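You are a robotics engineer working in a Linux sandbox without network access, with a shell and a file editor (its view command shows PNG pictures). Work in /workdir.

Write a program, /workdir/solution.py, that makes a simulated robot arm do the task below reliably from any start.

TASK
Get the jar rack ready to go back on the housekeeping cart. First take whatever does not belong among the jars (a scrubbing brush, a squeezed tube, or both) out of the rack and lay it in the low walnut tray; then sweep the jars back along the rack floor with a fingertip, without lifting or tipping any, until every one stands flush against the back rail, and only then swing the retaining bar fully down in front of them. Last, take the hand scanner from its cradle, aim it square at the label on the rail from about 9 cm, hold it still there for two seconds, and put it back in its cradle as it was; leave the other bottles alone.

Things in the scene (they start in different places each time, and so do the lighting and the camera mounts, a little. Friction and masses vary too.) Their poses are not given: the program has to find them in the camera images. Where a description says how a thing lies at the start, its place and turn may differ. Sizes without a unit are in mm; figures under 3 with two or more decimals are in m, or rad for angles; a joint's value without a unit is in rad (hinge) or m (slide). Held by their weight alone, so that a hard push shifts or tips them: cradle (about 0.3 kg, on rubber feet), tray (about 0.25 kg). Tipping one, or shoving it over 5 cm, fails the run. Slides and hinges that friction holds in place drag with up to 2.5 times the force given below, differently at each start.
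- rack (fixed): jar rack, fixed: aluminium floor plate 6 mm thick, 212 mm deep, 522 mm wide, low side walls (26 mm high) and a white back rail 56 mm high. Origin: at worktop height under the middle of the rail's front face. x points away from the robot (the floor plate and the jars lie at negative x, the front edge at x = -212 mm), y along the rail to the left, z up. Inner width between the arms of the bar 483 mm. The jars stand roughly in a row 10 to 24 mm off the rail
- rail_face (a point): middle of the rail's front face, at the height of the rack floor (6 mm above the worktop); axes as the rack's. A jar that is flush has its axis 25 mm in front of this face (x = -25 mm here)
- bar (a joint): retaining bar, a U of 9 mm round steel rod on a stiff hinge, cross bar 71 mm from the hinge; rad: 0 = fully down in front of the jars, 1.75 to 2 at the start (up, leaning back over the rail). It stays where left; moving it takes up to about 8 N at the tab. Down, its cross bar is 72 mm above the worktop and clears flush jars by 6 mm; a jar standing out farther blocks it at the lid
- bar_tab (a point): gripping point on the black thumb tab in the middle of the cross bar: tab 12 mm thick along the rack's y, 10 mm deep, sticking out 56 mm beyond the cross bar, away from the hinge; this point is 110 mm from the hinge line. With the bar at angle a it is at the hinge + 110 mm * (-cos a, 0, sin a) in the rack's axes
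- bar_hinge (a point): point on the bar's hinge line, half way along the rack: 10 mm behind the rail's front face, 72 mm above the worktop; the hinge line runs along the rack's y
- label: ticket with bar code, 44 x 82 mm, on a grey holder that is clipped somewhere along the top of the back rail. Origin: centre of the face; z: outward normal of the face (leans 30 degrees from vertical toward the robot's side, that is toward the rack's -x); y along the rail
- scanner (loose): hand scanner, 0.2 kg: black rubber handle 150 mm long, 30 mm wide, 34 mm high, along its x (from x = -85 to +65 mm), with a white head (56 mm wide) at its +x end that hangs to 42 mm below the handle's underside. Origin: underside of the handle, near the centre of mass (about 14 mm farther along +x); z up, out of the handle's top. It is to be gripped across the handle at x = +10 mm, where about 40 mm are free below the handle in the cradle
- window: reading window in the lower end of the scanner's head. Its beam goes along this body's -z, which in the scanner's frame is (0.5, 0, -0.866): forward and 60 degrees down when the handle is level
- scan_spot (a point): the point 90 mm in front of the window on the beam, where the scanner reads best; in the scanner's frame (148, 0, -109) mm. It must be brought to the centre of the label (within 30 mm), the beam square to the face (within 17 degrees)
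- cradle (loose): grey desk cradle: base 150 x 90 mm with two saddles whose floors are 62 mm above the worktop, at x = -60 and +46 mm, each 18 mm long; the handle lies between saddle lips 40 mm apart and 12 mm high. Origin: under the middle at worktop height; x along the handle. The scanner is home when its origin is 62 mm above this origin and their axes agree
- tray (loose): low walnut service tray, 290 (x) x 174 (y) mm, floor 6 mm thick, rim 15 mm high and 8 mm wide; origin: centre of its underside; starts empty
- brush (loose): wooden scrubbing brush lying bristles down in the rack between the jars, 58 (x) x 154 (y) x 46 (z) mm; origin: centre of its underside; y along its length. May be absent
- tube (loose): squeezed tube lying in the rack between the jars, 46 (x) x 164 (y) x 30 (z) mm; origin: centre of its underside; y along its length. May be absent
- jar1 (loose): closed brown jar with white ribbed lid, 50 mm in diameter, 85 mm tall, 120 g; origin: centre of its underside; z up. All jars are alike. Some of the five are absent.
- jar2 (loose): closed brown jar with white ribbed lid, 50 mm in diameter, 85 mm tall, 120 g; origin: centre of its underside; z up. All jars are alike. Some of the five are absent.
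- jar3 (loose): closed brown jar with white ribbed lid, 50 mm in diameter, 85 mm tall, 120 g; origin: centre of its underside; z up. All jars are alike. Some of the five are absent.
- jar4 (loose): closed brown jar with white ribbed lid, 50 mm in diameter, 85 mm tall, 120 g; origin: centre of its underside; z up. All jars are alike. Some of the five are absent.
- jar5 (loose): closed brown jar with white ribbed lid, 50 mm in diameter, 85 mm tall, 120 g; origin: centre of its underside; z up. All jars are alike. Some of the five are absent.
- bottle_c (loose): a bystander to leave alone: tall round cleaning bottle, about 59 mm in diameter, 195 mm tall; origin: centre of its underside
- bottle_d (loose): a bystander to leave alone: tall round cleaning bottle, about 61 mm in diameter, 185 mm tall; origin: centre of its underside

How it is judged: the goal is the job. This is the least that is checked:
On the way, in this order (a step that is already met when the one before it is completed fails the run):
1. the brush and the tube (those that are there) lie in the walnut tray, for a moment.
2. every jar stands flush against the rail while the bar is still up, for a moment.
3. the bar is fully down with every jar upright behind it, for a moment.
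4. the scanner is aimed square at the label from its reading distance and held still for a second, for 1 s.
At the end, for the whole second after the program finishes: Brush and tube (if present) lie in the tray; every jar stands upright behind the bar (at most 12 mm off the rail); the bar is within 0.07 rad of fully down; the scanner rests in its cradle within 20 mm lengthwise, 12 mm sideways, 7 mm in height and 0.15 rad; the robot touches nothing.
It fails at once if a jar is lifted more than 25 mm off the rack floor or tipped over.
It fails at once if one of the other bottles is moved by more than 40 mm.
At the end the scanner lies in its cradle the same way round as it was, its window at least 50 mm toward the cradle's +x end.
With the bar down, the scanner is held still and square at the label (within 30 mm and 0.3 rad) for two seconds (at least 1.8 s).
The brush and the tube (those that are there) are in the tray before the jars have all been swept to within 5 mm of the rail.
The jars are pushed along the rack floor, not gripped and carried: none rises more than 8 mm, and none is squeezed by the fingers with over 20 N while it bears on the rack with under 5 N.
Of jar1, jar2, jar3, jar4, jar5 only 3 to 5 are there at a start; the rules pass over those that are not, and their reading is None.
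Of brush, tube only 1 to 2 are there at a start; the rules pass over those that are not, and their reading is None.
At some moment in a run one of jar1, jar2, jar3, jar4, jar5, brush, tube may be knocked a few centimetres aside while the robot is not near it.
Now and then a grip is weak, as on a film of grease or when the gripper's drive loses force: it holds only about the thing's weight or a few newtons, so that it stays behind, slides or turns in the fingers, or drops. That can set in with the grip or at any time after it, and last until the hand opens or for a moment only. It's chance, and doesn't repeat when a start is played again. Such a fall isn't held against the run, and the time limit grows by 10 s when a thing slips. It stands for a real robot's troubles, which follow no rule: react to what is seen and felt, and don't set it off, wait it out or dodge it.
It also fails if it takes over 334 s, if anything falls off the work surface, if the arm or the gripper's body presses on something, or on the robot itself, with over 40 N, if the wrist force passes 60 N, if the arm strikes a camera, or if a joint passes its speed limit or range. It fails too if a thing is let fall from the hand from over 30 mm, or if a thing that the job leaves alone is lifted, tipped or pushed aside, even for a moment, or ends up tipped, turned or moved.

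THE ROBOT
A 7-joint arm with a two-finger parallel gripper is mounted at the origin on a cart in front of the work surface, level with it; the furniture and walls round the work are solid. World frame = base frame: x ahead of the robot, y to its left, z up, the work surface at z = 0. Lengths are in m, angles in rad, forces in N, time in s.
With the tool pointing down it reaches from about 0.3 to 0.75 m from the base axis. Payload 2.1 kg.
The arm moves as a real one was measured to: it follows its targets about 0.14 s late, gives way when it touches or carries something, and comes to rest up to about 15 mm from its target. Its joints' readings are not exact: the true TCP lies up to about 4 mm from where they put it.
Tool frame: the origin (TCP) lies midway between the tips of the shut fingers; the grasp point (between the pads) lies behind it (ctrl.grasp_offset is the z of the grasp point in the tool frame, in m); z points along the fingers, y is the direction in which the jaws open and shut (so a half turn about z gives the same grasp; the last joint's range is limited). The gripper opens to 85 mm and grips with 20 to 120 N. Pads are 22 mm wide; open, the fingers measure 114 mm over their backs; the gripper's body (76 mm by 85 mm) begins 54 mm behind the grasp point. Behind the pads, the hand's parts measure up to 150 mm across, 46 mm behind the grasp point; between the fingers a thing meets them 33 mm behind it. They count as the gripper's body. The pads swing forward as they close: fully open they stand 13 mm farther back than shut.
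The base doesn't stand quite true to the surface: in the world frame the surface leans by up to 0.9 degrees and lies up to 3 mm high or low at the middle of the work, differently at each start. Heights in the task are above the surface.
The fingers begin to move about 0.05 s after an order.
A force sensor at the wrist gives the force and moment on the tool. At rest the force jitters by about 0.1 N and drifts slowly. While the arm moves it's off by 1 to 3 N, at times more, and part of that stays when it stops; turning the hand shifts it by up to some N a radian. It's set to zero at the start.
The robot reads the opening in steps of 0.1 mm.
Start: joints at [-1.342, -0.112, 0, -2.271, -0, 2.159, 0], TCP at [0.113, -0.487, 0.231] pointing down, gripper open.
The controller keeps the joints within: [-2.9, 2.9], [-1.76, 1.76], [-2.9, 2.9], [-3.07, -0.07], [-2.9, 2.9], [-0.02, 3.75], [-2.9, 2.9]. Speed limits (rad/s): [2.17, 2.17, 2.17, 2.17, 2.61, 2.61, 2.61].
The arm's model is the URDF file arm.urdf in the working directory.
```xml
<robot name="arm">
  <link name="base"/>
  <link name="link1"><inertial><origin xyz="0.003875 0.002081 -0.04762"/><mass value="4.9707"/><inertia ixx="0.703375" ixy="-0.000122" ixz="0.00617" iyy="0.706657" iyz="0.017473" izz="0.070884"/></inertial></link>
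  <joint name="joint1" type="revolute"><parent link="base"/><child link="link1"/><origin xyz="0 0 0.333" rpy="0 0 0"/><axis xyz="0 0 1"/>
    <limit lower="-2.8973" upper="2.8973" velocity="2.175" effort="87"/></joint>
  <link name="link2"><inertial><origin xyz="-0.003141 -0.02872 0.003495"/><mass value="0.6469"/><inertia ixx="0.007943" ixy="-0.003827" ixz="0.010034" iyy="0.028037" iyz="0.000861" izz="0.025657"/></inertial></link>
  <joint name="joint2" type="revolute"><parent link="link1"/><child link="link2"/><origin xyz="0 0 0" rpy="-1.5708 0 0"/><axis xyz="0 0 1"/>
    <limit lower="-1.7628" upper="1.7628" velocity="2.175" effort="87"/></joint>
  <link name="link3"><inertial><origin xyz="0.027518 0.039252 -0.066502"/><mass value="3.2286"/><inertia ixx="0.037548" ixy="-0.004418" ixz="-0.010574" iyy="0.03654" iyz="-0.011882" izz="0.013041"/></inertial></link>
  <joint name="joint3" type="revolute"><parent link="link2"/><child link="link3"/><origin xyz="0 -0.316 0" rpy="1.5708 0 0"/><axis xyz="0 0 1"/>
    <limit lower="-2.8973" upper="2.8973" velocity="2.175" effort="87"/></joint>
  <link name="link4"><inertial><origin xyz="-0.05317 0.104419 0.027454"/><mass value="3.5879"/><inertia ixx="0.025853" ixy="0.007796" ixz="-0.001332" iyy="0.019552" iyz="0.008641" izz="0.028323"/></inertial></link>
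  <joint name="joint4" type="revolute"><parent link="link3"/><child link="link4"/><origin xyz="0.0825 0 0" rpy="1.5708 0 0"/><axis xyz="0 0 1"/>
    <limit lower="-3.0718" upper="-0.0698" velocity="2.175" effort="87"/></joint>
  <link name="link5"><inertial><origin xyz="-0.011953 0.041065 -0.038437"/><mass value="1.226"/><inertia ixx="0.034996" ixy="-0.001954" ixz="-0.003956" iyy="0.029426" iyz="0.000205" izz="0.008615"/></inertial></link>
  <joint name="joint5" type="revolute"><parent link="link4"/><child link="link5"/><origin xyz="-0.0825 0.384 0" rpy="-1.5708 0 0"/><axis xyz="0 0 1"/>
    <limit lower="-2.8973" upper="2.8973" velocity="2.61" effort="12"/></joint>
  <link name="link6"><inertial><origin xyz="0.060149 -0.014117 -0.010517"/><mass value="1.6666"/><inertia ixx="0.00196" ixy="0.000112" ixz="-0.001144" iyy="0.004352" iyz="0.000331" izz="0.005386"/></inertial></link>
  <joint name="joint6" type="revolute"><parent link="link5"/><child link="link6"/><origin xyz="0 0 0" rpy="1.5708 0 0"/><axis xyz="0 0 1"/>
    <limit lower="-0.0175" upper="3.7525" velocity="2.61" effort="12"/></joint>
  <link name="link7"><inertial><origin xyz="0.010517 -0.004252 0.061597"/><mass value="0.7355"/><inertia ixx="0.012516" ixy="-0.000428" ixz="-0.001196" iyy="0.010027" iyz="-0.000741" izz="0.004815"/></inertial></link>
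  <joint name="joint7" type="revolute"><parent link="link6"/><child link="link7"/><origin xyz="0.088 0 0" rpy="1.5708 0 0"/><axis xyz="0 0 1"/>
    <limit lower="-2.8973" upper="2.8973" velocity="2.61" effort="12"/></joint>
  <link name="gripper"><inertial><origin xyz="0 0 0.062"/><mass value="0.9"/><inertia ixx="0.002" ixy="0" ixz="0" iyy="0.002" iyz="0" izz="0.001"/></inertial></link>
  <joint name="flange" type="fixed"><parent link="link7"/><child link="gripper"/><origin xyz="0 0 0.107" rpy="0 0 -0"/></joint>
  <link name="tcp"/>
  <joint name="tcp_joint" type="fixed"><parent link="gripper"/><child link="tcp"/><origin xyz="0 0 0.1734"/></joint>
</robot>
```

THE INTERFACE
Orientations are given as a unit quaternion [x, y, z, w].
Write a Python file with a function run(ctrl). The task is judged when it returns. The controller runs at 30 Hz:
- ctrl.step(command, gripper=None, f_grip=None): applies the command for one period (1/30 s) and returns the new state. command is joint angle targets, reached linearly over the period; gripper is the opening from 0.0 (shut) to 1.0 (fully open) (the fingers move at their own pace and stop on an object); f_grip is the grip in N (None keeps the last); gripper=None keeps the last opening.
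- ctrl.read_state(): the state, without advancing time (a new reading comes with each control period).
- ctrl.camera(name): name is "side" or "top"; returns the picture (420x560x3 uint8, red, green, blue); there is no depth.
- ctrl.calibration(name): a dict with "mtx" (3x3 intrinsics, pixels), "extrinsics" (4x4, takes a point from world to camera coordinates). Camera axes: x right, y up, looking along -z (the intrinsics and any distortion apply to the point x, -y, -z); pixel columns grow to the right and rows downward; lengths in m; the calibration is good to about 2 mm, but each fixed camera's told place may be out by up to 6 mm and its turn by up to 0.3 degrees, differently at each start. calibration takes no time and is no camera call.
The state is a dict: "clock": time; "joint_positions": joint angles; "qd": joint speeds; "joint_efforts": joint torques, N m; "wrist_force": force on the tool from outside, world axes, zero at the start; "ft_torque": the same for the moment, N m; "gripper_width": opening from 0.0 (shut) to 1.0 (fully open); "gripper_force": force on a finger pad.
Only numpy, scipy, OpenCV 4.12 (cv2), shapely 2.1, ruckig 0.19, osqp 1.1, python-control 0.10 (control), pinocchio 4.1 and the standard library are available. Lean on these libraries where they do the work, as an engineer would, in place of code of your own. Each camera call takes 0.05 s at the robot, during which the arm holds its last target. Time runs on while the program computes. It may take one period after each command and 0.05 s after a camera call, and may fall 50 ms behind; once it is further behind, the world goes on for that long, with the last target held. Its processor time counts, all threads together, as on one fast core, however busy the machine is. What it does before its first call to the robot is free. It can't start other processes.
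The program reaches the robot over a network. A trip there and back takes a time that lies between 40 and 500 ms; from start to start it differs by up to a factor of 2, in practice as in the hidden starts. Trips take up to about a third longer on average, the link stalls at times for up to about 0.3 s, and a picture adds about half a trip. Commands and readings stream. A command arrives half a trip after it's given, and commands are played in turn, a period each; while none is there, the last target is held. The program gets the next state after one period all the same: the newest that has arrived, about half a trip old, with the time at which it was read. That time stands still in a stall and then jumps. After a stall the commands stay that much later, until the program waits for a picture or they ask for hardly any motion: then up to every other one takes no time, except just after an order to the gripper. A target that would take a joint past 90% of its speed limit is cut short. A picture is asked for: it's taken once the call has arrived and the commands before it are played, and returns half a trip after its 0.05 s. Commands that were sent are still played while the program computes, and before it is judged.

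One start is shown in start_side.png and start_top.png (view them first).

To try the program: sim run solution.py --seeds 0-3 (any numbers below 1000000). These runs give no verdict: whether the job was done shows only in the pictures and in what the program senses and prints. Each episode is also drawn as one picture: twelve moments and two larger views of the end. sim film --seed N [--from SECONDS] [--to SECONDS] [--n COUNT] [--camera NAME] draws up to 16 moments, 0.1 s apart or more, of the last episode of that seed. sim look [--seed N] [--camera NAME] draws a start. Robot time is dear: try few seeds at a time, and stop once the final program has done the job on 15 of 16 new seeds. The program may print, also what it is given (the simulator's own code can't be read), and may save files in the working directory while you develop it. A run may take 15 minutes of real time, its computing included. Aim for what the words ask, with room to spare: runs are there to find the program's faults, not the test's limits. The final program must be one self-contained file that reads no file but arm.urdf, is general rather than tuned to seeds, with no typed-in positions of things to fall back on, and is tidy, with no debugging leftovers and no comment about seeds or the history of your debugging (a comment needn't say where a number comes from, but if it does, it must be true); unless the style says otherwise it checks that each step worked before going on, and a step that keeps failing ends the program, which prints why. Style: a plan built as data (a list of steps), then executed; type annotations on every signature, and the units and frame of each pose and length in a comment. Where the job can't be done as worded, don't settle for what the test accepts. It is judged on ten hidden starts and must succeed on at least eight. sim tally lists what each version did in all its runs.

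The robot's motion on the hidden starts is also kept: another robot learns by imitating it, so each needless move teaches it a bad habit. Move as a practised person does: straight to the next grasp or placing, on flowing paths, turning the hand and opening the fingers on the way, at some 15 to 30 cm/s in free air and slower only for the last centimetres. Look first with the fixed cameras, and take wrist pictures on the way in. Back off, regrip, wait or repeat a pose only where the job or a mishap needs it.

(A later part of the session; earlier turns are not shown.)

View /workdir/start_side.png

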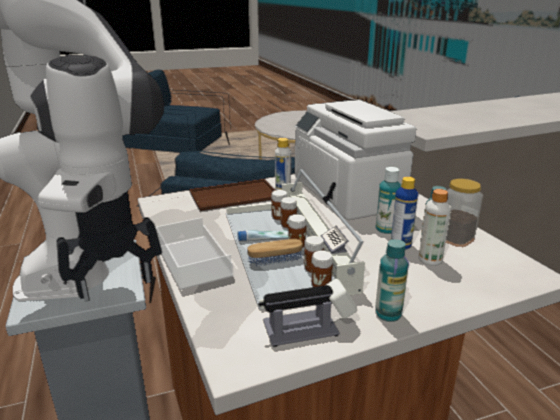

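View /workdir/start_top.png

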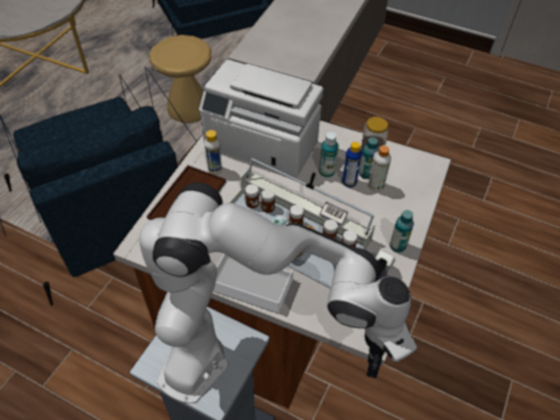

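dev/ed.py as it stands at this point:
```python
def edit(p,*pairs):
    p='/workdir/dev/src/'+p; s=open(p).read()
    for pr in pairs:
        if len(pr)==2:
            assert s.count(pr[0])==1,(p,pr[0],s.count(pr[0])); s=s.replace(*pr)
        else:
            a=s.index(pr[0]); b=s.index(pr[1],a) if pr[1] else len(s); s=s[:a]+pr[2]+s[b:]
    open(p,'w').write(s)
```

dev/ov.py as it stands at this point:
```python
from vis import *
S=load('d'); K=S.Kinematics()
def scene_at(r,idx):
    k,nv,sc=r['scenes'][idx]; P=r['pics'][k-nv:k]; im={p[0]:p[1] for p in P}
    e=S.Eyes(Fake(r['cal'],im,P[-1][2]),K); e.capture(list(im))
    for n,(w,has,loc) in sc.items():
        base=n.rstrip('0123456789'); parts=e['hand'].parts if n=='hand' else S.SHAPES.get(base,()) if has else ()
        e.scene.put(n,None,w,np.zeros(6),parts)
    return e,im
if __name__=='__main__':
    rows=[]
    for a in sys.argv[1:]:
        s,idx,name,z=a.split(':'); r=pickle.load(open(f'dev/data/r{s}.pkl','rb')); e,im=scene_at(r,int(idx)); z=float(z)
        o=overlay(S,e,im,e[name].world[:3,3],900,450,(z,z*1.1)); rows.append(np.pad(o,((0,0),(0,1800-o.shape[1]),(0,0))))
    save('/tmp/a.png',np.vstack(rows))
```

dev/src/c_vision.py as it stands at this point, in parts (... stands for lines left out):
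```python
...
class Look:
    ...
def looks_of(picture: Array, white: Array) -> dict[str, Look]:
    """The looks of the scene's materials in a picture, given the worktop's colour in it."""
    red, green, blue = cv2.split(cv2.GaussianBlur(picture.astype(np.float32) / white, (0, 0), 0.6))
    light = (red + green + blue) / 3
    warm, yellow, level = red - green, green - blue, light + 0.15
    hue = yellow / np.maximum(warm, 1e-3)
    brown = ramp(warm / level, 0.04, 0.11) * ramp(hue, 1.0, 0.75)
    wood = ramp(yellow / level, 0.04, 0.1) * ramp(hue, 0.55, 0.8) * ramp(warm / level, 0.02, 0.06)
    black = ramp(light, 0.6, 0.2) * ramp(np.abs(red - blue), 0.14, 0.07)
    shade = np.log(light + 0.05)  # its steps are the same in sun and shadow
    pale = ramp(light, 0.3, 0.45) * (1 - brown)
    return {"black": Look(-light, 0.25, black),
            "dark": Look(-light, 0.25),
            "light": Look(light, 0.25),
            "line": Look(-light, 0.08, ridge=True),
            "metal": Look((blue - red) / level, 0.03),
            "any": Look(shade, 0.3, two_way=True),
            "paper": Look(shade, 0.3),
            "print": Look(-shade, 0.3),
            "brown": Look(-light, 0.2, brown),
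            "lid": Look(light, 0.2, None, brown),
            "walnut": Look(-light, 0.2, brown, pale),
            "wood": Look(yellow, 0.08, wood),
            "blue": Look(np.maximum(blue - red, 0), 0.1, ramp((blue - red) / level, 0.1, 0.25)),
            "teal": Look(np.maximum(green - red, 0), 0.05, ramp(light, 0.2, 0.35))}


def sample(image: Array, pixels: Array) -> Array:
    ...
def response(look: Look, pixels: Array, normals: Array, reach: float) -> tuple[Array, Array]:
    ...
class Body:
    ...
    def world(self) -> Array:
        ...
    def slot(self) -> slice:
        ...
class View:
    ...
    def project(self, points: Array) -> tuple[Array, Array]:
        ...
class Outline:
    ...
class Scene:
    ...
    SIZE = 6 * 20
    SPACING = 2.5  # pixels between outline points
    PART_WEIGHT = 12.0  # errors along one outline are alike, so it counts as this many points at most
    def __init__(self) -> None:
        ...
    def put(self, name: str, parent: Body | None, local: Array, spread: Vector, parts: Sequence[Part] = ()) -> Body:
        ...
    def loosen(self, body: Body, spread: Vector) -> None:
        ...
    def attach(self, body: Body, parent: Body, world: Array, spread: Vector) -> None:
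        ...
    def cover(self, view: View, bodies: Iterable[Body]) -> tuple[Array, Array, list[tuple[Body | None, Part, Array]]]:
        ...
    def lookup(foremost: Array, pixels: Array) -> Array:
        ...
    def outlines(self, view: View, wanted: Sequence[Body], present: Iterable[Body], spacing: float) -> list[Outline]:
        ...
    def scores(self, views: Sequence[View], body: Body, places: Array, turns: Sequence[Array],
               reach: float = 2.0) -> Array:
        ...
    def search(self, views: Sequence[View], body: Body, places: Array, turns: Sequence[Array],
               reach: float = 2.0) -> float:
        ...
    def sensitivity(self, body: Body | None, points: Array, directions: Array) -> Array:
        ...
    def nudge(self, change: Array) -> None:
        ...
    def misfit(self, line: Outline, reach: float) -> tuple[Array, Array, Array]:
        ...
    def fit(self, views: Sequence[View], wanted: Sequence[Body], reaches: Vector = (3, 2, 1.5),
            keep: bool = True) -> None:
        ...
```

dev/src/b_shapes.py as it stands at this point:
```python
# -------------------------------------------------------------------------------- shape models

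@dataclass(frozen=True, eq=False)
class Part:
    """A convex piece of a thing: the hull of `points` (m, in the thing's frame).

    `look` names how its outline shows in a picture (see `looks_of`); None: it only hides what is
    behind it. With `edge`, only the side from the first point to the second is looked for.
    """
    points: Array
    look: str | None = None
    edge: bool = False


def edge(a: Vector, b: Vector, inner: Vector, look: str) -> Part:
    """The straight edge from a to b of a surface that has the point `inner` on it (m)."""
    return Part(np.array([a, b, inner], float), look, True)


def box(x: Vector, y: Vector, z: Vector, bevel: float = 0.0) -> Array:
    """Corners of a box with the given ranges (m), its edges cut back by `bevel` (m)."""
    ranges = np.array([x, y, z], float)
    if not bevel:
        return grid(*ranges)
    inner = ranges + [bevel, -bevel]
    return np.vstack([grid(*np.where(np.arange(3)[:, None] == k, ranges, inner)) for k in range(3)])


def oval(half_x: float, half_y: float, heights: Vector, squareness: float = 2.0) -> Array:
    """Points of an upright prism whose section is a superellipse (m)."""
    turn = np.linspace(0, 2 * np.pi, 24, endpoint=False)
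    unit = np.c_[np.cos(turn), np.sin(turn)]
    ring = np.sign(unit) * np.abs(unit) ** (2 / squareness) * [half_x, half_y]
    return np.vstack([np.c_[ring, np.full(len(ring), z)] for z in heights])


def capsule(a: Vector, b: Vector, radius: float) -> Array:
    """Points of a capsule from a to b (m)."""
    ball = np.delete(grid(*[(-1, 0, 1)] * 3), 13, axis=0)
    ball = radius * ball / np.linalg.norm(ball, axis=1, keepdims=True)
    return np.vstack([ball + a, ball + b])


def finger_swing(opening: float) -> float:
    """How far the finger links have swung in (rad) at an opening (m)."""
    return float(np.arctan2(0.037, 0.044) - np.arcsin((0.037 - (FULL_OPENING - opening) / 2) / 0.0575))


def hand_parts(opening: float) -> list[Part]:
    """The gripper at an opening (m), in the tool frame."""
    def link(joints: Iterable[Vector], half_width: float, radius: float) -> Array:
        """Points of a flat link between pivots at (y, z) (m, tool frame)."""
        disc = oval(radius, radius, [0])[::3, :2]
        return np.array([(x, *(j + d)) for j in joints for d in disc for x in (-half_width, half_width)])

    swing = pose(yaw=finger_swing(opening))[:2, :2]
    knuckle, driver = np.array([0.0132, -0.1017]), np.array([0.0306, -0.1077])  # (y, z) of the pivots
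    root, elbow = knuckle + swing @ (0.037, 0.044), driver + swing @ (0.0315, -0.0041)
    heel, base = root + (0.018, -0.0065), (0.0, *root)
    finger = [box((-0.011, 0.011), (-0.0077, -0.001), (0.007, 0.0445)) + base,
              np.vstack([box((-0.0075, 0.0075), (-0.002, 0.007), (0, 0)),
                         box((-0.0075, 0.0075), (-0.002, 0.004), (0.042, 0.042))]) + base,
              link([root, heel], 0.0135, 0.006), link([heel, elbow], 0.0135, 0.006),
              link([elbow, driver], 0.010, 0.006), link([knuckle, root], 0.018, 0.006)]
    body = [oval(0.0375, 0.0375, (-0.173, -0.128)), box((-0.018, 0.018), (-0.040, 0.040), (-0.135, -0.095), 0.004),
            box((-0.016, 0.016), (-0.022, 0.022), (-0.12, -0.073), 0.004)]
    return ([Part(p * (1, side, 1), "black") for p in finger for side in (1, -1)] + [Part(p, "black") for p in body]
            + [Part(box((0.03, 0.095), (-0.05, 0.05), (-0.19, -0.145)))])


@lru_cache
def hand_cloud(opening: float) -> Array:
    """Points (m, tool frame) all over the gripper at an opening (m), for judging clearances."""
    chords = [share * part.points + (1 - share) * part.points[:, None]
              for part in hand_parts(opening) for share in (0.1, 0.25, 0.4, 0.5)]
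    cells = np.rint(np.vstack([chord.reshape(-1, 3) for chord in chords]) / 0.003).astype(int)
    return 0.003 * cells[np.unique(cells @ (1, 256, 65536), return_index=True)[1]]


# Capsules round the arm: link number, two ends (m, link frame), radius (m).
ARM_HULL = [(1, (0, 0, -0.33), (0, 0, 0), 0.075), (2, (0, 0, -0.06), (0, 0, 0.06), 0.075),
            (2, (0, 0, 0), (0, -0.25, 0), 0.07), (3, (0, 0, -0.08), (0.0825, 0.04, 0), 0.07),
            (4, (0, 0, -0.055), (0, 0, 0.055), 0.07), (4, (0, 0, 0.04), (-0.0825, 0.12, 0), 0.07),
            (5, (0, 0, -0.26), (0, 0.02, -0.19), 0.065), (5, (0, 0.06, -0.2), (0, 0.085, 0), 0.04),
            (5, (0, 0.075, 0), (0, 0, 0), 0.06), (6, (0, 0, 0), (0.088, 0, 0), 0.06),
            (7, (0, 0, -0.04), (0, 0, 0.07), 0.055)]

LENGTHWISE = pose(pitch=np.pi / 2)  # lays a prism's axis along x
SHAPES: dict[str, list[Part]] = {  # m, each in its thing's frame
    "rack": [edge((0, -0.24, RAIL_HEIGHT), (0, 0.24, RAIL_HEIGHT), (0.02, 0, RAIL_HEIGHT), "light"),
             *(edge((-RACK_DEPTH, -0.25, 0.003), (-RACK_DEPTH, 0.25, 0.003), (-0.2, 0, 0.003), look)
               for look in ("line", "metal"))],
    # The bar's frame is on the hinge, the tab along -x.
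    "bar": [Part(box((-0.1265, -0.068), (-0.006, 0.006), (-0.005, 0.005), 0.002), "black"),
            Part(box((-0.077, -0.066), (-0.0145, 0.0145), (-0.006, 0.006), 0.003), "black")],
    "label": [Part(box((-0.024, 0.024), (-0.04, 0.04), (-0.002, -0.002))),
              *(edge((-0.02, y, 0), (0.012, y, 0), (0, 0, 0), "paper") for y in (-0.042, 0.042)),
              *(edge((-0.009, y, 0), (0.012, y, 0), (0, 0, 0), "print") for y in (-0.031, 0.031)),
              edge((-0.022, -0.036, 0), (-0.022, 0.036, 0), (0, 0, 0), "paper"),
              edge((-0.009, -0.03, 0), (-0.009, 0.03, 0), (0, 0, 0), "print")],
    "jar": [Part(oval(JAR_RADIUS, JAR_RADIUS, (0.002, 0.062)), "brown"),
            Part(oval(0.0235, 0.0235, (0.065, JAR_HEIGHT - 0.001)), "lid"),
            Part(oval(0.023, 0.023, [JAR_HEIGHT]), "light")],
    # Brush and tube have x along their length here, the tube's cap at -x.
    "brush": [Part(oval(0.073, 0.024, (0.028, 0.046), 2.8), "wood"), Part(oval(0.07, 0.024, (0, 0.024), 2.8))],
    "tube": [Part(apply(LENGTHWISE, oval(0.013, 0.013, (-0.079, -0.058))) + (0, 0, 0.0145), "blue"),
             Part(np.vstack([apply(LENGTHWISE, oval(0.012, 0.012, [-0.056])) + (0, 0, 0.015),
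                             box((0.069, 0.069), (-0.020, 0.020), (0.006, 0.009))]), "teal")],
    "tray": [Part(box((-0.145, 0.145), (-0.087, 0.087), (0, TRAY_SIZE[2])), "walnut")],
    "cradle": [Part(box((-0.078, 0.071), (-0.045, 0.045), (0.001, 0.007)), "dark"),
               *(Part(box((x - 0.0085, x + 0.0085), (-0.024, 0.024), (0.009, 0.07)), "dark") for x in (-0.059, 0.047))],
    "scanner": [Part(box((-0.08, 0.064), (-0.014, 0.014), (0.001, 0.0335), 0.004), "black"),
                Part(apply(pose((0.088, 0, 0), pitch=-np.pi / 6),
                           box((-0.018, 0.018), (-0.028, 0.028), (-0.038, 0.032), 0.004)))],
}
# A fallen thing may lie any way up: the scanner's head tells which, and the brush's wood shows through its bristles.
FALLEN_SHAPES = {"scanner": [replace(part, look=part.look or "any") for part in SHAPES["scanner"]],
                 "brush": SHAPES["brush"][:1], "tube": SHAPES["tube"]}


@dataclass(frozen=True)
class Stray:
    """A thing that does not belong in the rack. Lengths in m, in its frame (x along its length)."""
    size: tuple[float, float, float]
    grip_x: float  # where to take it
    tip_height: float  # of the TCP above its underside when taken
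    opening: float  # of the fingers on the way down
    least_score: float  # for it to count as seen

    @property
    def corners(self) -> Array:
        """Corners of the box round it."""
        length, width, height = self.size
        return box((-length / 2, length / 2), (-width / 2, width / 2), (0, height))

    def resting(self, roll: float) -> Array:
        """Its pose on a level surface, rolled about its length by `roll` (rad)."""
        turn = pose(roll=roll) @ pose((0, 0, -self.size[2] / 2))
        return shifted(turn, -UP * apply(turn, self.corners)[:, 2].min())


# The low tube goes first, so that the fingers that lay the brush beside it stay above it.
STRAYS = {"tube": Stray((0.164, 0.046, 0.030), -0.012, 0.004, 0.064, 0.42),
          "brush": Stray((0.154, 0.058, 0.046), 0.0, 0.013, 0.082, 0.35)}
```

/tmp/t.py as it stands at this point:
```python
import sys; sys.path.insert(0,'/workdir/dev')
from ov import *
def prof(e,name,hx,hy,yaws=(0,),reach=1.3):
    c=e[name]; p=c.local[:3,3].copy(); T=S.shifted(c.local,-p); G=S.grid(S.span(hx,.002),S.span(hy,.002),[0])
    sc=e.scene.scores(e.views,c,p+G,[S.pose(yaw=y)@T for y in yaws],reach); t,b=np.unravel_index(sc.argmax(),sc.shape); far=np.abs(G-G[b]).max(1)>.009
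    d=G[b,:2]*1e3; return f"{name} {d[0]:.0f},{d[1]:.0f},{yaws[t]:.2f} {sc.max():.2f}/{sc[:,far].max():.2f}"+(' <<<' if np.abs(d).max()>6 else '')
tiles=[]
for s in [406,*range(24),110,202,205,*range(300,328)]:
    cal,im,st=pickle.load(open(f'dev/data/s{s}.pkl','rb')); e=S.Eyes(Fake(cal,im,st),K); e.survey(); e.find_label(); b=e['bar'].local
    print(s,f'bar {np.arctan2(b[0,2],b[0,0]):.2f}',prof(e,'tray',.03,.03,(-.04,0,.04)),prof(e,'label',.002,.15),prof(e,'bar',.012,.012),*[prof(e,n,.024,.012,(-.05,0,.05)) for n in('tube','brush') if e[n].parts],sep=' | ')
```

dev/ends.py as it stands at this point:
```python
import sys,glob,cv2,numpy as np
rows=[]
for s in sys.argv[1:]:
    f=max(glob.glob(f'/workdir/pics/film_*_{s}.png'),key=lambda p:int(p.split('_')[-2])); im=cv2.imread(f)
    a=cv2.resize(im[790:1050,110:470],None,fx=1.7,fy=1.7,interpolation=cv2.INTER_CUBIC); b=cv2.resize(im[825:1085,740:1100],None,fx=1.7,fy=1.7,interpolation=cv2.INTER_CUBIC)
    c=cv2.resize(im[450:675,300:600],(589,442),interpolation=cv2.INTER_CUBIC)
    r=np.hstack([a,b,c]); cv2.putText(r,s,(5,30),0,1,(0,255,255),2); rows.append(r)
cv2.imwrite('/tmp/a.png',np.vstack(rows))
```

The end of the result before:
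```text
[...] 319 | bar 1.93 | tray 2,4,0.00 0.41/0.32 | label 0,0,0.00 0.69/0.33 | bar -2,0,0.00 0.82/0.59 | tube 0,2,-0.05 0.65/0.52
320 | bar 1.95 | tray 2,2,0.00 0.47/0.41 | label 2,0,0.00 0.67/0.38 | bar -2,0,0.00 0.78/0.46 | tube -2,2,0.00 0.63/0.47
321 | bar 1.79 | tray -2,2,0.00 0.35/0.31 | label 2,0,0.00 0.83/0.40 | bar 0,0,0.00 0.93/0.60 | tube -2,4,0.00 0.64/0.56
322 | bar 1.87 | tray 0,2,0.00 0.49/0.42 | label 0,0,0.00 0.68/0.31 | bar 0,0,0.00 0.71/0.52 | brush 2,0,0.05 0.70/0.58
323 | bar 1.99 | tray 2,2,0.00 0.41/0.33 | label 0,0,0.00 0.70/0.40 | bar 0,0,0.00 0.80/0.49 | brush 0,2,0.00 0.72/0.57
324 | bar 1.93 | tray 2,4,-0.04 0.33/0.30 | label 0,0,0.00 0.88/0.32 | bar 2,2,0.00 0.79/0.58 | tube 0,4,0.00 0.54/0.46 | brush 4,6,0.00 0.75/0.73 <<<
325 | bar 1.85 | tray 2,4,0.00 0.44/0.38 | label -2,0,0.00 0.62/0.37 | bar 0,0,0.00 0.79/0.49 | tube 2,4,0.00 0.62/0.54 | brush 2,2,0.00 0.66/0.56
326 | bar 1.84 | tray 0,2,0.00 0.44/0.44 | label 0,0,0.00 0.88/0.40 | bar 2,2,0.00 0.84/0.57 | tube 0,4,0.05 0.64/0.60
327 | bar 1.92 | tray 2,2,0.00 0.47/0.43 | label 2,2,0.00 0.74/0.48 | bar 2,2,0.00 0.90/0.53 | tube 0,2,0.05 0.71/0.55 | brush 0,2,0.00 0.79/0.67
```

```bash
cd /workdir/dev; cp -r src /tmp/src_bak; python - <<'E'
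from ed import edit
edit('c_vision.py',('Look(-light, 0.2, brown, pale)','Look(warm / level, 0.12, brown)'),("    pale = ramp(light, 0.3, 0.45) * (1 - brown)\n",""))
edit('b_shapes.py',('''               for look in ("line", "metal"))],
''','''               for look in ("line", "metal")),
             Part(box((-RACK_DEPTH, 0), (0.255, 0.261), (0, 0.026)))],  # the side wall that hides some of the tray
'''))
E
cd ..; cat > /tmp/t2.py <<'E'
exec(open('/tmp/t.py').read().split('tiles=')[0])
P={}
for s in [406,*range(24),110,202,205,*range(300,328)]:
    cal,im,st=pickle.load(open(f'dev/data/s{s}.pkl','rb')); S.L.clear(); e=S.Eyes(Fake(cal,im,st),K); e.survey()
    P[s]=np.r_[e['tray'].local[:2,3]*1e3,S.heading(e['tray'].local)*100,e['rack'].local[:2,3]*1e3,len(e.jars)]
    if sys.argv[1]=='new': print(s,[l for l in S.L if 'tray' in l][0],prof(e,'tray',.03,.03,(-.04,0,.04)),(P[s]-pickle.load(open('/tmp/old.pkl','rb'))[s]).round())
pickle.dump(P,open(f'/tmp/{sys.argv[1]}.pkl','wb'))
E
mv dev/src /tmp/src_new; cp -r /tmp/src_bak dev/src; python /tmp/t2.py old; rm -r dev/src; mv /tmp/src_new dev/src; python /tmp/t2.py new
```

```text
406 tray 0.46 tray 4,-2,-0.04 0.46/0.45 [-5. 16.  1. -0. -1.  0.]
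0 tray 0.67 tray 6,2,0.00 0.72/0.63 <<< [-4.  1.  4. -0. -0.  0.]
1 tray 0.56 tray 8,6,0.00 0.58/0.52 <<< [-6. -6.  0. -0.  0.  0.]
2 tray 0.52 tray 0,0,0.00 0.52/0.44 [ 1.  3.  1.  0. -0.  0.]
3 tray 0.49 tray 4,-4,0.00 0.58/0.55 [ -8.  -9. -14.   0.  -0.   0.]
4 tray 0.64 tray 6,2,0.00 0.75/0.66 <<< [-4. -0.  1. -0. -1.  0.]
5 tray 0.49 tray -18,0,-0.04 0.49/0.47 <<< [ 8.  3.  5. -0. -0.  0.]
6 tray 0.53 tray 6,10,-0.04 0.52/0.50 <<< [-3. -7.  3.  0.  0.  0.]
7 tray 0.67 tray 4,2,0.00 0.67/0.60 [-1. -7. -5.  0.  0.  0.]
8 tray 0.53 tray 6,10,0.00 0.62/0.56 <<< [-5. -8.  1. -0. -0.  0.]
9 tray 0.64 tray 6,4,0.00 0.64/0.57 <<< [-3.  1.  2.  0. -1.  0.]
10 tray 0.66 tray 4,2,0.00 0.66/0.58 [-4.  0.  1. -0. -0.  0.]
11 tray 0.42 tray 6,8,0.00 0.44/0.42 <<< [-5. -9. -0. -0.  0.  0.]
12 tray 0.56 tray 6,8,0.00 0.59/0.52 <<< [-7. -4. -0. -0. -0.  0.]
13 tray 0.71 tray 2,0,0.00 0.71/0.62 [-2.  0.  1. -0. -0.  0.]
14 tray 0.55 tray -6,6,0.00 0.55/0.52 <<< [ 7. -5. -1. -0. -1.  0.]
15 tray 0.68 tray 0,0,0.00 0.68/0.62 [ 3.  3. -0. -0. -0.  0.]
16 tray 0.70 tray 0,2,0.00 0.77/0.65 [ 1. -1. -1. -0.  0.  0.]
17 tray 0.70 tray 6,6,0.00 0.69/0.60 <<< [-5. -5. -1. -0. -0.  0.]
18 tray 0.53 tray -8,6,0.00 0.55/0.51 <<< [ 7. -4. -1. -0. -0.  0.]
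19 tray 0.65 tray 6,2,0.00 0.64/0.54 <<< [-6. -1. -1. -0.  0.  0.]
20 tray 0.58 tray 6,0,0.04 0.64/0.57 <<< [-6. -2. -2. -0. -0.  0.]
21 tray 0.66 tray 0,2,0.00 0.72/0.63 [ 1. -2.  1. -0. -1.  0.]
22 tray 0.72 tray 6,4,0.00 0.72/0.63 <<< [-4. -0.  1. -0. -0.  0.]
23 tray 0.69 tray 4,2,0.00 0.72/0.61 [-3.  0. -1. -0. -0.  0.]
110 tray 0.71 tray 6,-6,0.00 0.76/0.70 <<< [-5. 10.  1. -0.  0.  0.]
202 tray 0.61 tray 6,8,0.00 0.64/0.59 <<< [-4. -5. -0. -0. -0.  0.]
205 tray 0.50 tray -10,-2,-0.04 0.51/0.45 <<< [ 6.  4.  5.  0. -0.  0.]
300 tray 0.66 tray 6,6,0.00 0.66/0.59 <<< [-5. -3.  0.  0. -0.  0.]
301 tray 0.61 tray 4,6,0.00 0.63/0.57 <<< [-1. -5. -2. -0.  0.  0.]
302 tray 0.53 tray -4,-12,0.00 0.52/0.48 <<< [ 4. 11.  1. -0. -0.  0.]
303 tray 0.40 tray 0,16,0.04 0.41/0.37 <<< [  2. -14.  -4.   0.   1.   0.]
304 tray 0.41 tray -2,10,0.00 0.40/0.37 <<< [ 3. -7. -0. -0.  0.  0.]
305 tray 0.75 tray 6,2,0.00 0.76/0.65 <<< [-6. -2.  0. -0. -0.  0.]
306 tray 0.57 tray 4,4,0.04 0.58/0.54 [-1. -2. -2. -0. -0.  0.]
307 tray 0.73 tray 6,2,0.00 0.75/0.67 <<< [-5. -5.  2.  0.  0.  0.]
308 tray 0.65 tray 6,-4,0.00 0.70/0.65 <<< [-4.  8.  1. -0. -1.  0.]
309 tray 0.78 tray 8,2,0.00 0.80/0.70 <<< [-5. -2.  1.  0.  0.  0.]
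310 tray 0.61 tray 4,0,0.00 0.75/0.65 [-2. -1. -1. -0. -0.  0.]
311 tray 0.73 tray 6,-2,0.04 0.78/0.70 <<< [-4.  1. -3. -0. -0.  0.]
312 tray 0.55 tray 8,2,0.00 0.74/0.63 <<< [-6.  4.  1. -0. -1.  0.]
313 tray 0.69 tray 8,8,0.00 0.72/0.65 <<< [-6. -6. -0.  0. -0.  0.]
314 tray 0.60 tray 6,0,0.04 0.63/0.56 <<< [-4.  1. -3. -0. -0.  0.]
315 tray 0.69 tray 6,4,0.04 0.70/0.62 <<< [-3.  1. -2.  0. -0.  0.]
316 tray 0.60 tray 6,6,0.00 0.64/0.56 <<< [-4. -4. -1. -0. -0.  0.]
317 tray 0.43 tray 4,6,-0.04 0.50/0.49 <<< [-5. -4.  0.  0. -1.  0.]
318 tray 0.44 tray -4,2,0.00 0.46/0.39 [ 4.  1. -2.  0. -0.  0.]
319 tray 0.64 tray 6,2,0.00 0.67/0.59 <<< [-4. -6. -3. -0. -0.  0.]
320 tray 0.74 tray 6,0,0.04 0.78/0.67 <<< [-5.  1. -1. -0. -1.  0.]
321 tray 0.66 tray 6,2,0.04 0.66/0.57 <<< [ -7. -16. -12.  -0.   0.   0.]
322 tray 0.43 tray 4,14,0.00 0.48/0.46 <<< [ -2. -15.  -2.  -0.   0.   0.]
323 tray 0.50 tray 8,8,0.00 0.56/0.54 <<< [-7. -6. -0. -0. -0.  0.]
324 tray 0.61 tray 6,2,0.04 0.61/0.57 <<< [ -4. -15. -14.  -0.   0.   0.]
325 tray 0.50 tray -4,6,0.00 0.50/0.47 <<< [ 5. -3. -1.  0. -0.  0.]
326 tray 0.69 tray 8,6,0.04 0.70/0.63 <<< [-7. -1. -4. -0. -1.  0.]
327 tray 0.78 tray 6,6,0.04 0.77/0.71 <<< [-4. -5. -2. -0. -0.  0.]
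```

```bash
cd /workdir; cp /tmp/src_bak/c_vision.py dev/src/c_vision.py; python /tmp/t2.py new | cut -c1-100
```

```text
406 tray 0.33 tray 2,2,0.00 0.42/0.36 [-0.  0. -0. -0.  0.  0.]
0 tray 0.40 tray 2,2,0.00 0.41/0.39 [ 0. -0.  0. -0. -0.  0.]
1 tray 0.41 tray 0,2,0.00 0.43/0.35 [-0. -0. -0. -0.  0.  0.]
2 tray 0.52 tray 0,4,0.00 0.52/0.42 [ 0.  0. -0.  0.  0.  0.]
3 tray 0.27 tray 2,14,0.04 0.26/0.24 <<< [ -6. -16. -15.   0.   0.   0.]
4 tray 0.41 tray 2,6,0.00 0.43/0.37 <<< [-0. -1. -1.  0.  0.  0.]
5 tray 0.35 tray -4,4,0.00 0.38/0.34 [-2. -2. -2.  0.  0.  0.]
6 tray 0.42 tray 2,0,0.00 0.46/0.39 [-0.  0. -0.  0.  0.  0.]
7 tray 0.32 tray 2,14,0.04 0.32/0.30 <<< [ 0. -6. -5.  0.  0.  0.]
8 tray 0.49 tray 2,4,0.00 0.66/0.50 [ 0.  0.  0.  0. -0.  0.]
9 tray 0.41 tray 4,8,0.04 0.40/0.38 <<< [ 0. -0. -0.  0. -0.  0.]
10 tray 0.41 tray 2,12,0.00 0.42/0.40 <<< [ 0. -0.  0.  0.  0.  0.]
11 tray 0.41 tray 2,2,0.00 0.49/0.42 [-0. -2.  1. -0.  0.  0.]
12 tray 0.38 tray 0,2,0.00 0.38/0.28 [-0.  0. -0. -0. -0.  0.]
13 tray 0.38 tray 2,0,0.00 0.38/0.35 [-0. -0. -0. -0.  0.  0.]
14 tray 0.41 tray 0,2,0.00 0.40/0.34 [-0.  0. -0. -0. -0.  0.]
15 tray 0.40 tray 2,2,0.00 0.39/0.34 [-0. -0. -0. -0. -0.  0.]
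16 tray 0.40 tray 2,6,0.00 0.42/0.35 <<< [ 0. -1. -0. -0.  0.  0.]
17 tray 0.53 tray 2,2,0.00 0.50/0.41 [ 0.  0. -0. -0. -0.  0.]
18 tray 0.35 tray 2,2,0.00 0.39/0.32 [-0. -0. -0. -0. -0.  0.]
19 tray 0.34 tray 0,2,0.00 0.36/0.31 [-0.  0. -0. -0.  0.  0.]
20 tray 0.38 tray 0,0,0.00 0.42/0.31 [0. 0. 0. 0. 0. 0.]
21 tray 0.35 tray 2,0,0.00 0.39/0.36 [-0. -1. -0. -0. -1.  0.]
22 tray 0.41 tray 2,8,0.00 0.42/0.34 <<< [ 0. -0.  0.  0.  0.  0.]
23 tray 0.34 tray 0,10,0.04 0.37/0.35 <<< [-0. -4. -2. -0.  0.  0.]
110 tray 0.40 tray 4,4,0.00 0.43/0.41 [-0. -0.  0. -0. -0.  0.]
202 tray 0.45 tray 2,2,0.00 0.48/0.40 [-0.  0. -0. -0. -0.  0.]
205 tray 0.42 tray -4,0,0.00 0.41/0.35 [ 0. -0.  0. -0. -0.  0.]
300 tray 0.47 tray 2,2,0.00 0.47/0.37 [ 0. -0. -0.  0. -0.  0.]
301 tray 0.45 tray 2,2,0.00 0.43/0.32 [-0. -0. -0. -0.  0.  0.]
302 tray 0.52 tray 0,0,0.00 0.53/0.44 [ 0. -0.  0.  0.  0.  0.]
303 tray 0.40 tray 2,6,-0.04 0.44/0.39 <<< [ 0. -0.  0.  0. -0.  0.]
304 tray 0.41 tray 0,4,0.00 0.42/0.36 [-0. -0. -0. -0. -0.  0.]
305 tray 0.40 tray 2,2,0.00 0.42/0.39 [-0. -0. -0. -0. -0.  0.]
306 tray 0.36 tray 2,14,0.04 0.37/0.36 <<< [-0. -0.  0. -0.  0.  0.]
307 tray 0.42 tray 0,2,0.00 0.42/0.39 [-0.  0. -0. -0. -0.  0.]
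308 tray 0.35 tray 2,2,0.00 0.36/0.35 [-0.  0. -0. -0.  0.  0.]
309 tray 0.43 tray 2,4,0.00 0.44/0.39 [ 0.  0. -0.  0. -0.  0.]
310 tray 0.35 tray 2,6,0.00 0.40/0.37 <<< [ 0.  0.  0. -0.  0.  0.]
311 tray 0.46 tray 2,0,0.00 0.48/0.40 [ 0.  0. -0.  0.  0.  0.]
312 tray 0.31 tray 2,10,0.04 0.43/0.36 <<< [ 0. -0. -0. -0. -0.  0.]
313 tray 0.53 tray 2,2,0.00 0.52/0.41 [0. 0. 0. 0. 0. 0.]
314 tray 0.30 tray 2,18,0.04 0.36/0.32 <<< [1. 0. 0. 0. 0. 0.]
315 tray 0.39 tray 4,8,0.04 0.40/0.34 <<< [ 0.  1. -0.  0.  0.  0.]
316 tray 0.43 tray 2,2,0.00 0.42/0.35 [-0. -0. -0. -0. -0.  0.]
317 tray 0.42 tray 2,0,0.00 0.51/0.44 [-0. -0.  0. -0. -0.  0.]
318 tray 0.31 tray 2,16,0.04 0.34/0.29 <<< [ 0.  0. -0.  0.  0.  0.]
319 tray 0.35 tray 2,8,0.00 0.40/0.33 <<< [ 0. -1. -1. -0. -0.  0.]
320 tray 0.45 tray 2,2,0.00 0.47/0.42 [ 0. -0. -0. -0.  0.  0.]
321 tray 0.35 tray 0,2,0.00 0.35/0.31 [ -2. -16.  -8.  -0.   0.   0.]
322 tray 0.43 tray 2,2,0.00 0.46/0.41 [ 0. -3. -3. -0. -0.  0.]
323 tray 0.42 tray 2,2,0.00 0.42/0.30 [-0. -0.  0. -0. -0.  0.]
324 tray 0.33 tray 2,0,0.00 0.33/0.28 [ -1. -16. -11.  -0.   1.   0.]
325 tray 0.38 tray 2,4,0.00 0.38/0.32 [ 0.  0. -0.  0. -0.  0.]
326 tray 0.41 tray 2,14,0.04 0.41/0.41 <<< [-0. -0. -0. -0. -0.  0.]
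327 tray 0.46 tray 2,4,0.00 0.47/0.43 [ 0. -1. -1.  0. -0.  0.]
```

```bash
cd /workdir/dev; python - <<'E'
from ed import edit
edit('c_vision.py',('Look(-light, 0.2, brown, pale)','Look(walnut, 0.6)'),("    pale = ramp(light, 0.3, 0.45) * (1 - brown)\n","    walnut = ramp((red - blue) / (light + 0.03), 0.05, 0.35) * ramp(light, 0.55, 0.35)\n"))
E
cd ..; python /tmp/t2.py new | cut -c1-100 | awk '{printf "%s%s", $0, (NR%2?"   ||   ":"\n")}'; cat > /tmp/t3.py <<'E'
import sys; sys.path.insert(0,'/workdir/dev')
from ov import *
T=[]
for s in (3,321,324,318,306,406,5,7):
    cal,im,st=pickle.load(open(f'dev/data/s{s}.pkl','rb')); e=S.Eyes(Fake(cal,im,st),K); e.survey(); T.append(overlay(S,e,im,e['tray'].world[:3,3],600,380,(6,3.5))[:,:])
T=[np.hstack([t[:,:600],t[:,750:1050]]) for t in T]
save('/tmp/a.png',np.vstack([np.hstack(T[i:i+2]) for i in range(0,8,2)]))
E
python /tmp/t3.py
```

View /tmp/a.png

```text
406 tray 0.51 tray 4,6,0.00 0.51/0.48 <<< [-4. -3. -0. -0. -0.  0.]   ||   0 tray 0.74 tray 4,2,0.00 0.73/0.64 [-2. -0.  2. -0. -0.  0.]
1 tray 0.61 tray 4,4,0.00 0.59/0.51 [-3. -3.  0.  0. -0.  0.]   ||   2 tray 0.57 tray 2,-2,-0.04 0.51/0.44 [-1.  6.  7.  0. -0.  0.]
3 tray 0.52 tray 0,-2,0.00 0.59/0.52 [ -7.  -9. -15.   0.  -0.   0.]   ||   4 tray 0.75 tray 2,4,0.00 0.73/0.60 [-2. -1. -1.  0. -0.  0.]
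5 tray 0.55 tray -14,-2,-0.04 0.51/0.49 <<< [ 5.  2.  2.  0. -0.  0.]   ||   6 tray 0.56 tray 6,4,0.00 0.53/0.49 <<< [-4. -4.  1.  0.  0.  0.]
7 tray 0.68 tray 0,2,0.00 0.67/0.57 [ 0. -6. -5.  0.  0.  0.]   ||   8 tray 0.59 tray 2,6,-0.04 0.58/0.48 <<< [-3. -5.  1.  0. -0.  0.]
9 tray 0.72 tray 4,8,0.04 0.65/0.58 <<< [-2. -0. -1.  0. -1.  0.]   ||   10 tray 0.72 tray 6,4,0.00 0.61/0.55 <<< [-4. -2. -0.  0. -0.  0.]
11 tray 0.52 tray 4,10,0.00 0.45/0.43 <<< [ -2. -11.   2.  -0.   0.   0.]   ||   12 tray 0.62 tray -2,4,0.00 0.61/0.53 [ 1.  1. -1. -0. -1.  0.]
13 tray 0.73 tray 2,0,0.00 0.71/0.57 [-2. -0.  1. -0. -0.  0.]   ||   14 tray 0.61 tray -4,4,0.00 0.56/0.50 [ 4. -2. -1.  0. -0.  0.]
15 tray 0.70 tray -2,0,0.00 0.69/0.58 [ 2.  3. -1.  0.  0.  0.]   ||   16 tray 0.77 tray 0,4,0.00 0.78/0.65 [ 1. -0. -1. -0.  0.  0.]
17 tray 0.73 tray 2,4,0.00 0.69/0.57 [-2. -2. -0.  0. -0.  0.]   ||   18 tray 0.57 tray -4,4,0.00 0.55/0.51 [ 4. -1. -2. -0. -1.  0.]
19 tray 0.66 tray 4,2,0.00 0.64/0.54 [-4. -1. -1.  0.  0.  0.]   ||   20 tray 0.67 tray 4,-2,0.00 0.67/0.59 [-2. -0. -1.  0. -0.  0.]
21 tray 0.74 tray 0,2,0.00 0.73/0.60 [ 1. -3. -0. -0. -1.  0.]   ||   22 tray 0.78 tray 4,4,0.00 0.72/0.62 [-3.  0.  1.  0. -0.  0.]
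23 tray 0.72 tray 0,4,0.00 0.72/0.61 [ 0. -0. -1. -0. -0.  0.]   ||   110 tray 0.75 tray 2,-2,0.00 0.77/0.65 [-1.  8. -1. -0.  0.  0.]
202 tray 0.63 tray 2,4,0.00 0.63/0.55 [-1. -2. -1.  0. -0.  0.]   ||   205 tray 0.51 tray 0,2,0.00 0.50/0.45 [-2. -3. -1.  0.  0.  0.]
300 tray 0.68 tray 2,4,0.00 0.66/0.59 [-2. -1. -0.  0. -0.  0.]   ||   301 tray 0.66 tray 4,2,0.00 0.63/0.56 [-2. -1. -1. -0.  0.  0.]
302 tray 0.58 tray -2,-8,0.00 0.52/0.46 <<< [ 2.  7.  0. -0.  0.  0.]   ||   303 tray 0.45 tray 0,10,0.00 0.40/0.37 <<< [  1. -11.  -4.   0.   1.   0.]
304 tray 0.48 tray -2,10,0.00 0.39/0.37 <<< [ 3. -8. -1. -0.  0.  0.]   ||   305 tray 0.77 tray 4,2,0.00 0.77/0.65 [-2. -1. -0. -0. -0.  0.]
306 tray 0.69 tray 4,8,0.04 0.61/0.55 <<< [-3. -1. -1.  0. -0.  0.]   ||   307 tray 0.80 tray 4,4,0.00 0.74/0.66 [-4. -6.  1.  0.  0.  0.]
308 tray 0.66 tray 2,-4,0.00 0.71/0.66 [ 1.  8.  0.  0. -0.  0.]   ||   309 tray 0.82 tray 4,2,0.00 0.79/0.69 [-2. -2.  0.  0.  0.  0.]
310 tray 0.68 tray 4,4,0.00 0.73/0.66 [-3. -2. -1.  0.  0.  0.]   ||   311 tray 0.78 tray 4,0,0.04 0.77/0.67 [-3.  2. -2.  0. -0.  0.]
312 tray 0.57 tray 4,2,0.04 0.74/0.62 [-2.  4. -0. -0. -1.  0.]   ||   313 tray 0.74 tray 4,4,0.00 0.73/0.64 [-2. -2. -1.  0. -0.  0.]
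314 tray 0.62 tray 4,0,0.00 0.62/0.54 [-3.  2. -2.  0. -1.  0.]   ||   315 tray 0.71 tray 4,4,0.04 0.71/0.60 [-1.  3. -2.  0. -0.  0.]
316 tray 0.65 tray 2,4,0.00 0.62/0.55 [-1.  0. -1.  0. -0.  0.]   ||   317 tray 0.55 tray 6,6,0.00 0.55/0.51 <<< [-4. -4.  0. -0. -0.  0.]
318 tray 0.55 tray 2,2,0.00 0.47/0.41 [-2.  2. -3.  0. -0.  0.]   ||   319 tray 0.73 tray 4,4,0.00 0.68/0.59 [-2. -6. -3.  0.  0.  0.]
320 tray 0.79 tray 4,0,0.00 0.79/0.68 [-2.  3. -0.  0. -0.  0.]   ||   321 tray 0.68 tray 2,0,0.04 0.65/0.56 [ -4. -14. -11.  -0.  -0.   0.]
322 tray 0.48 tray 4,4,0.04 0.45/0.43 [-1. -5. -6. -0. -0.  0.]   ||   323 tray 0.56 tray 4,4,0.00 0.57/0.52 [-2. -3. -0.  0. -1.  0.]
324 tray 0.63 tray 4,0,0.04 0.60/0.56 [ -3. -13. -13.  -0.   0.   0.]   ||   325 tray 0.56 tray -2,4,-0.04 0.50/0.48 [ 6. -1. -1.  0. -1.  0.]
326 tray 0.74 tray 2,0,0.04 0.70/0.60 [-2.  2. -2. -0. -0.  0.]   ||   327 tray 0.83 tray 0,4,0.04 0.73/0.62 [ 0. -3. -1. -0. -0.  0.]
```

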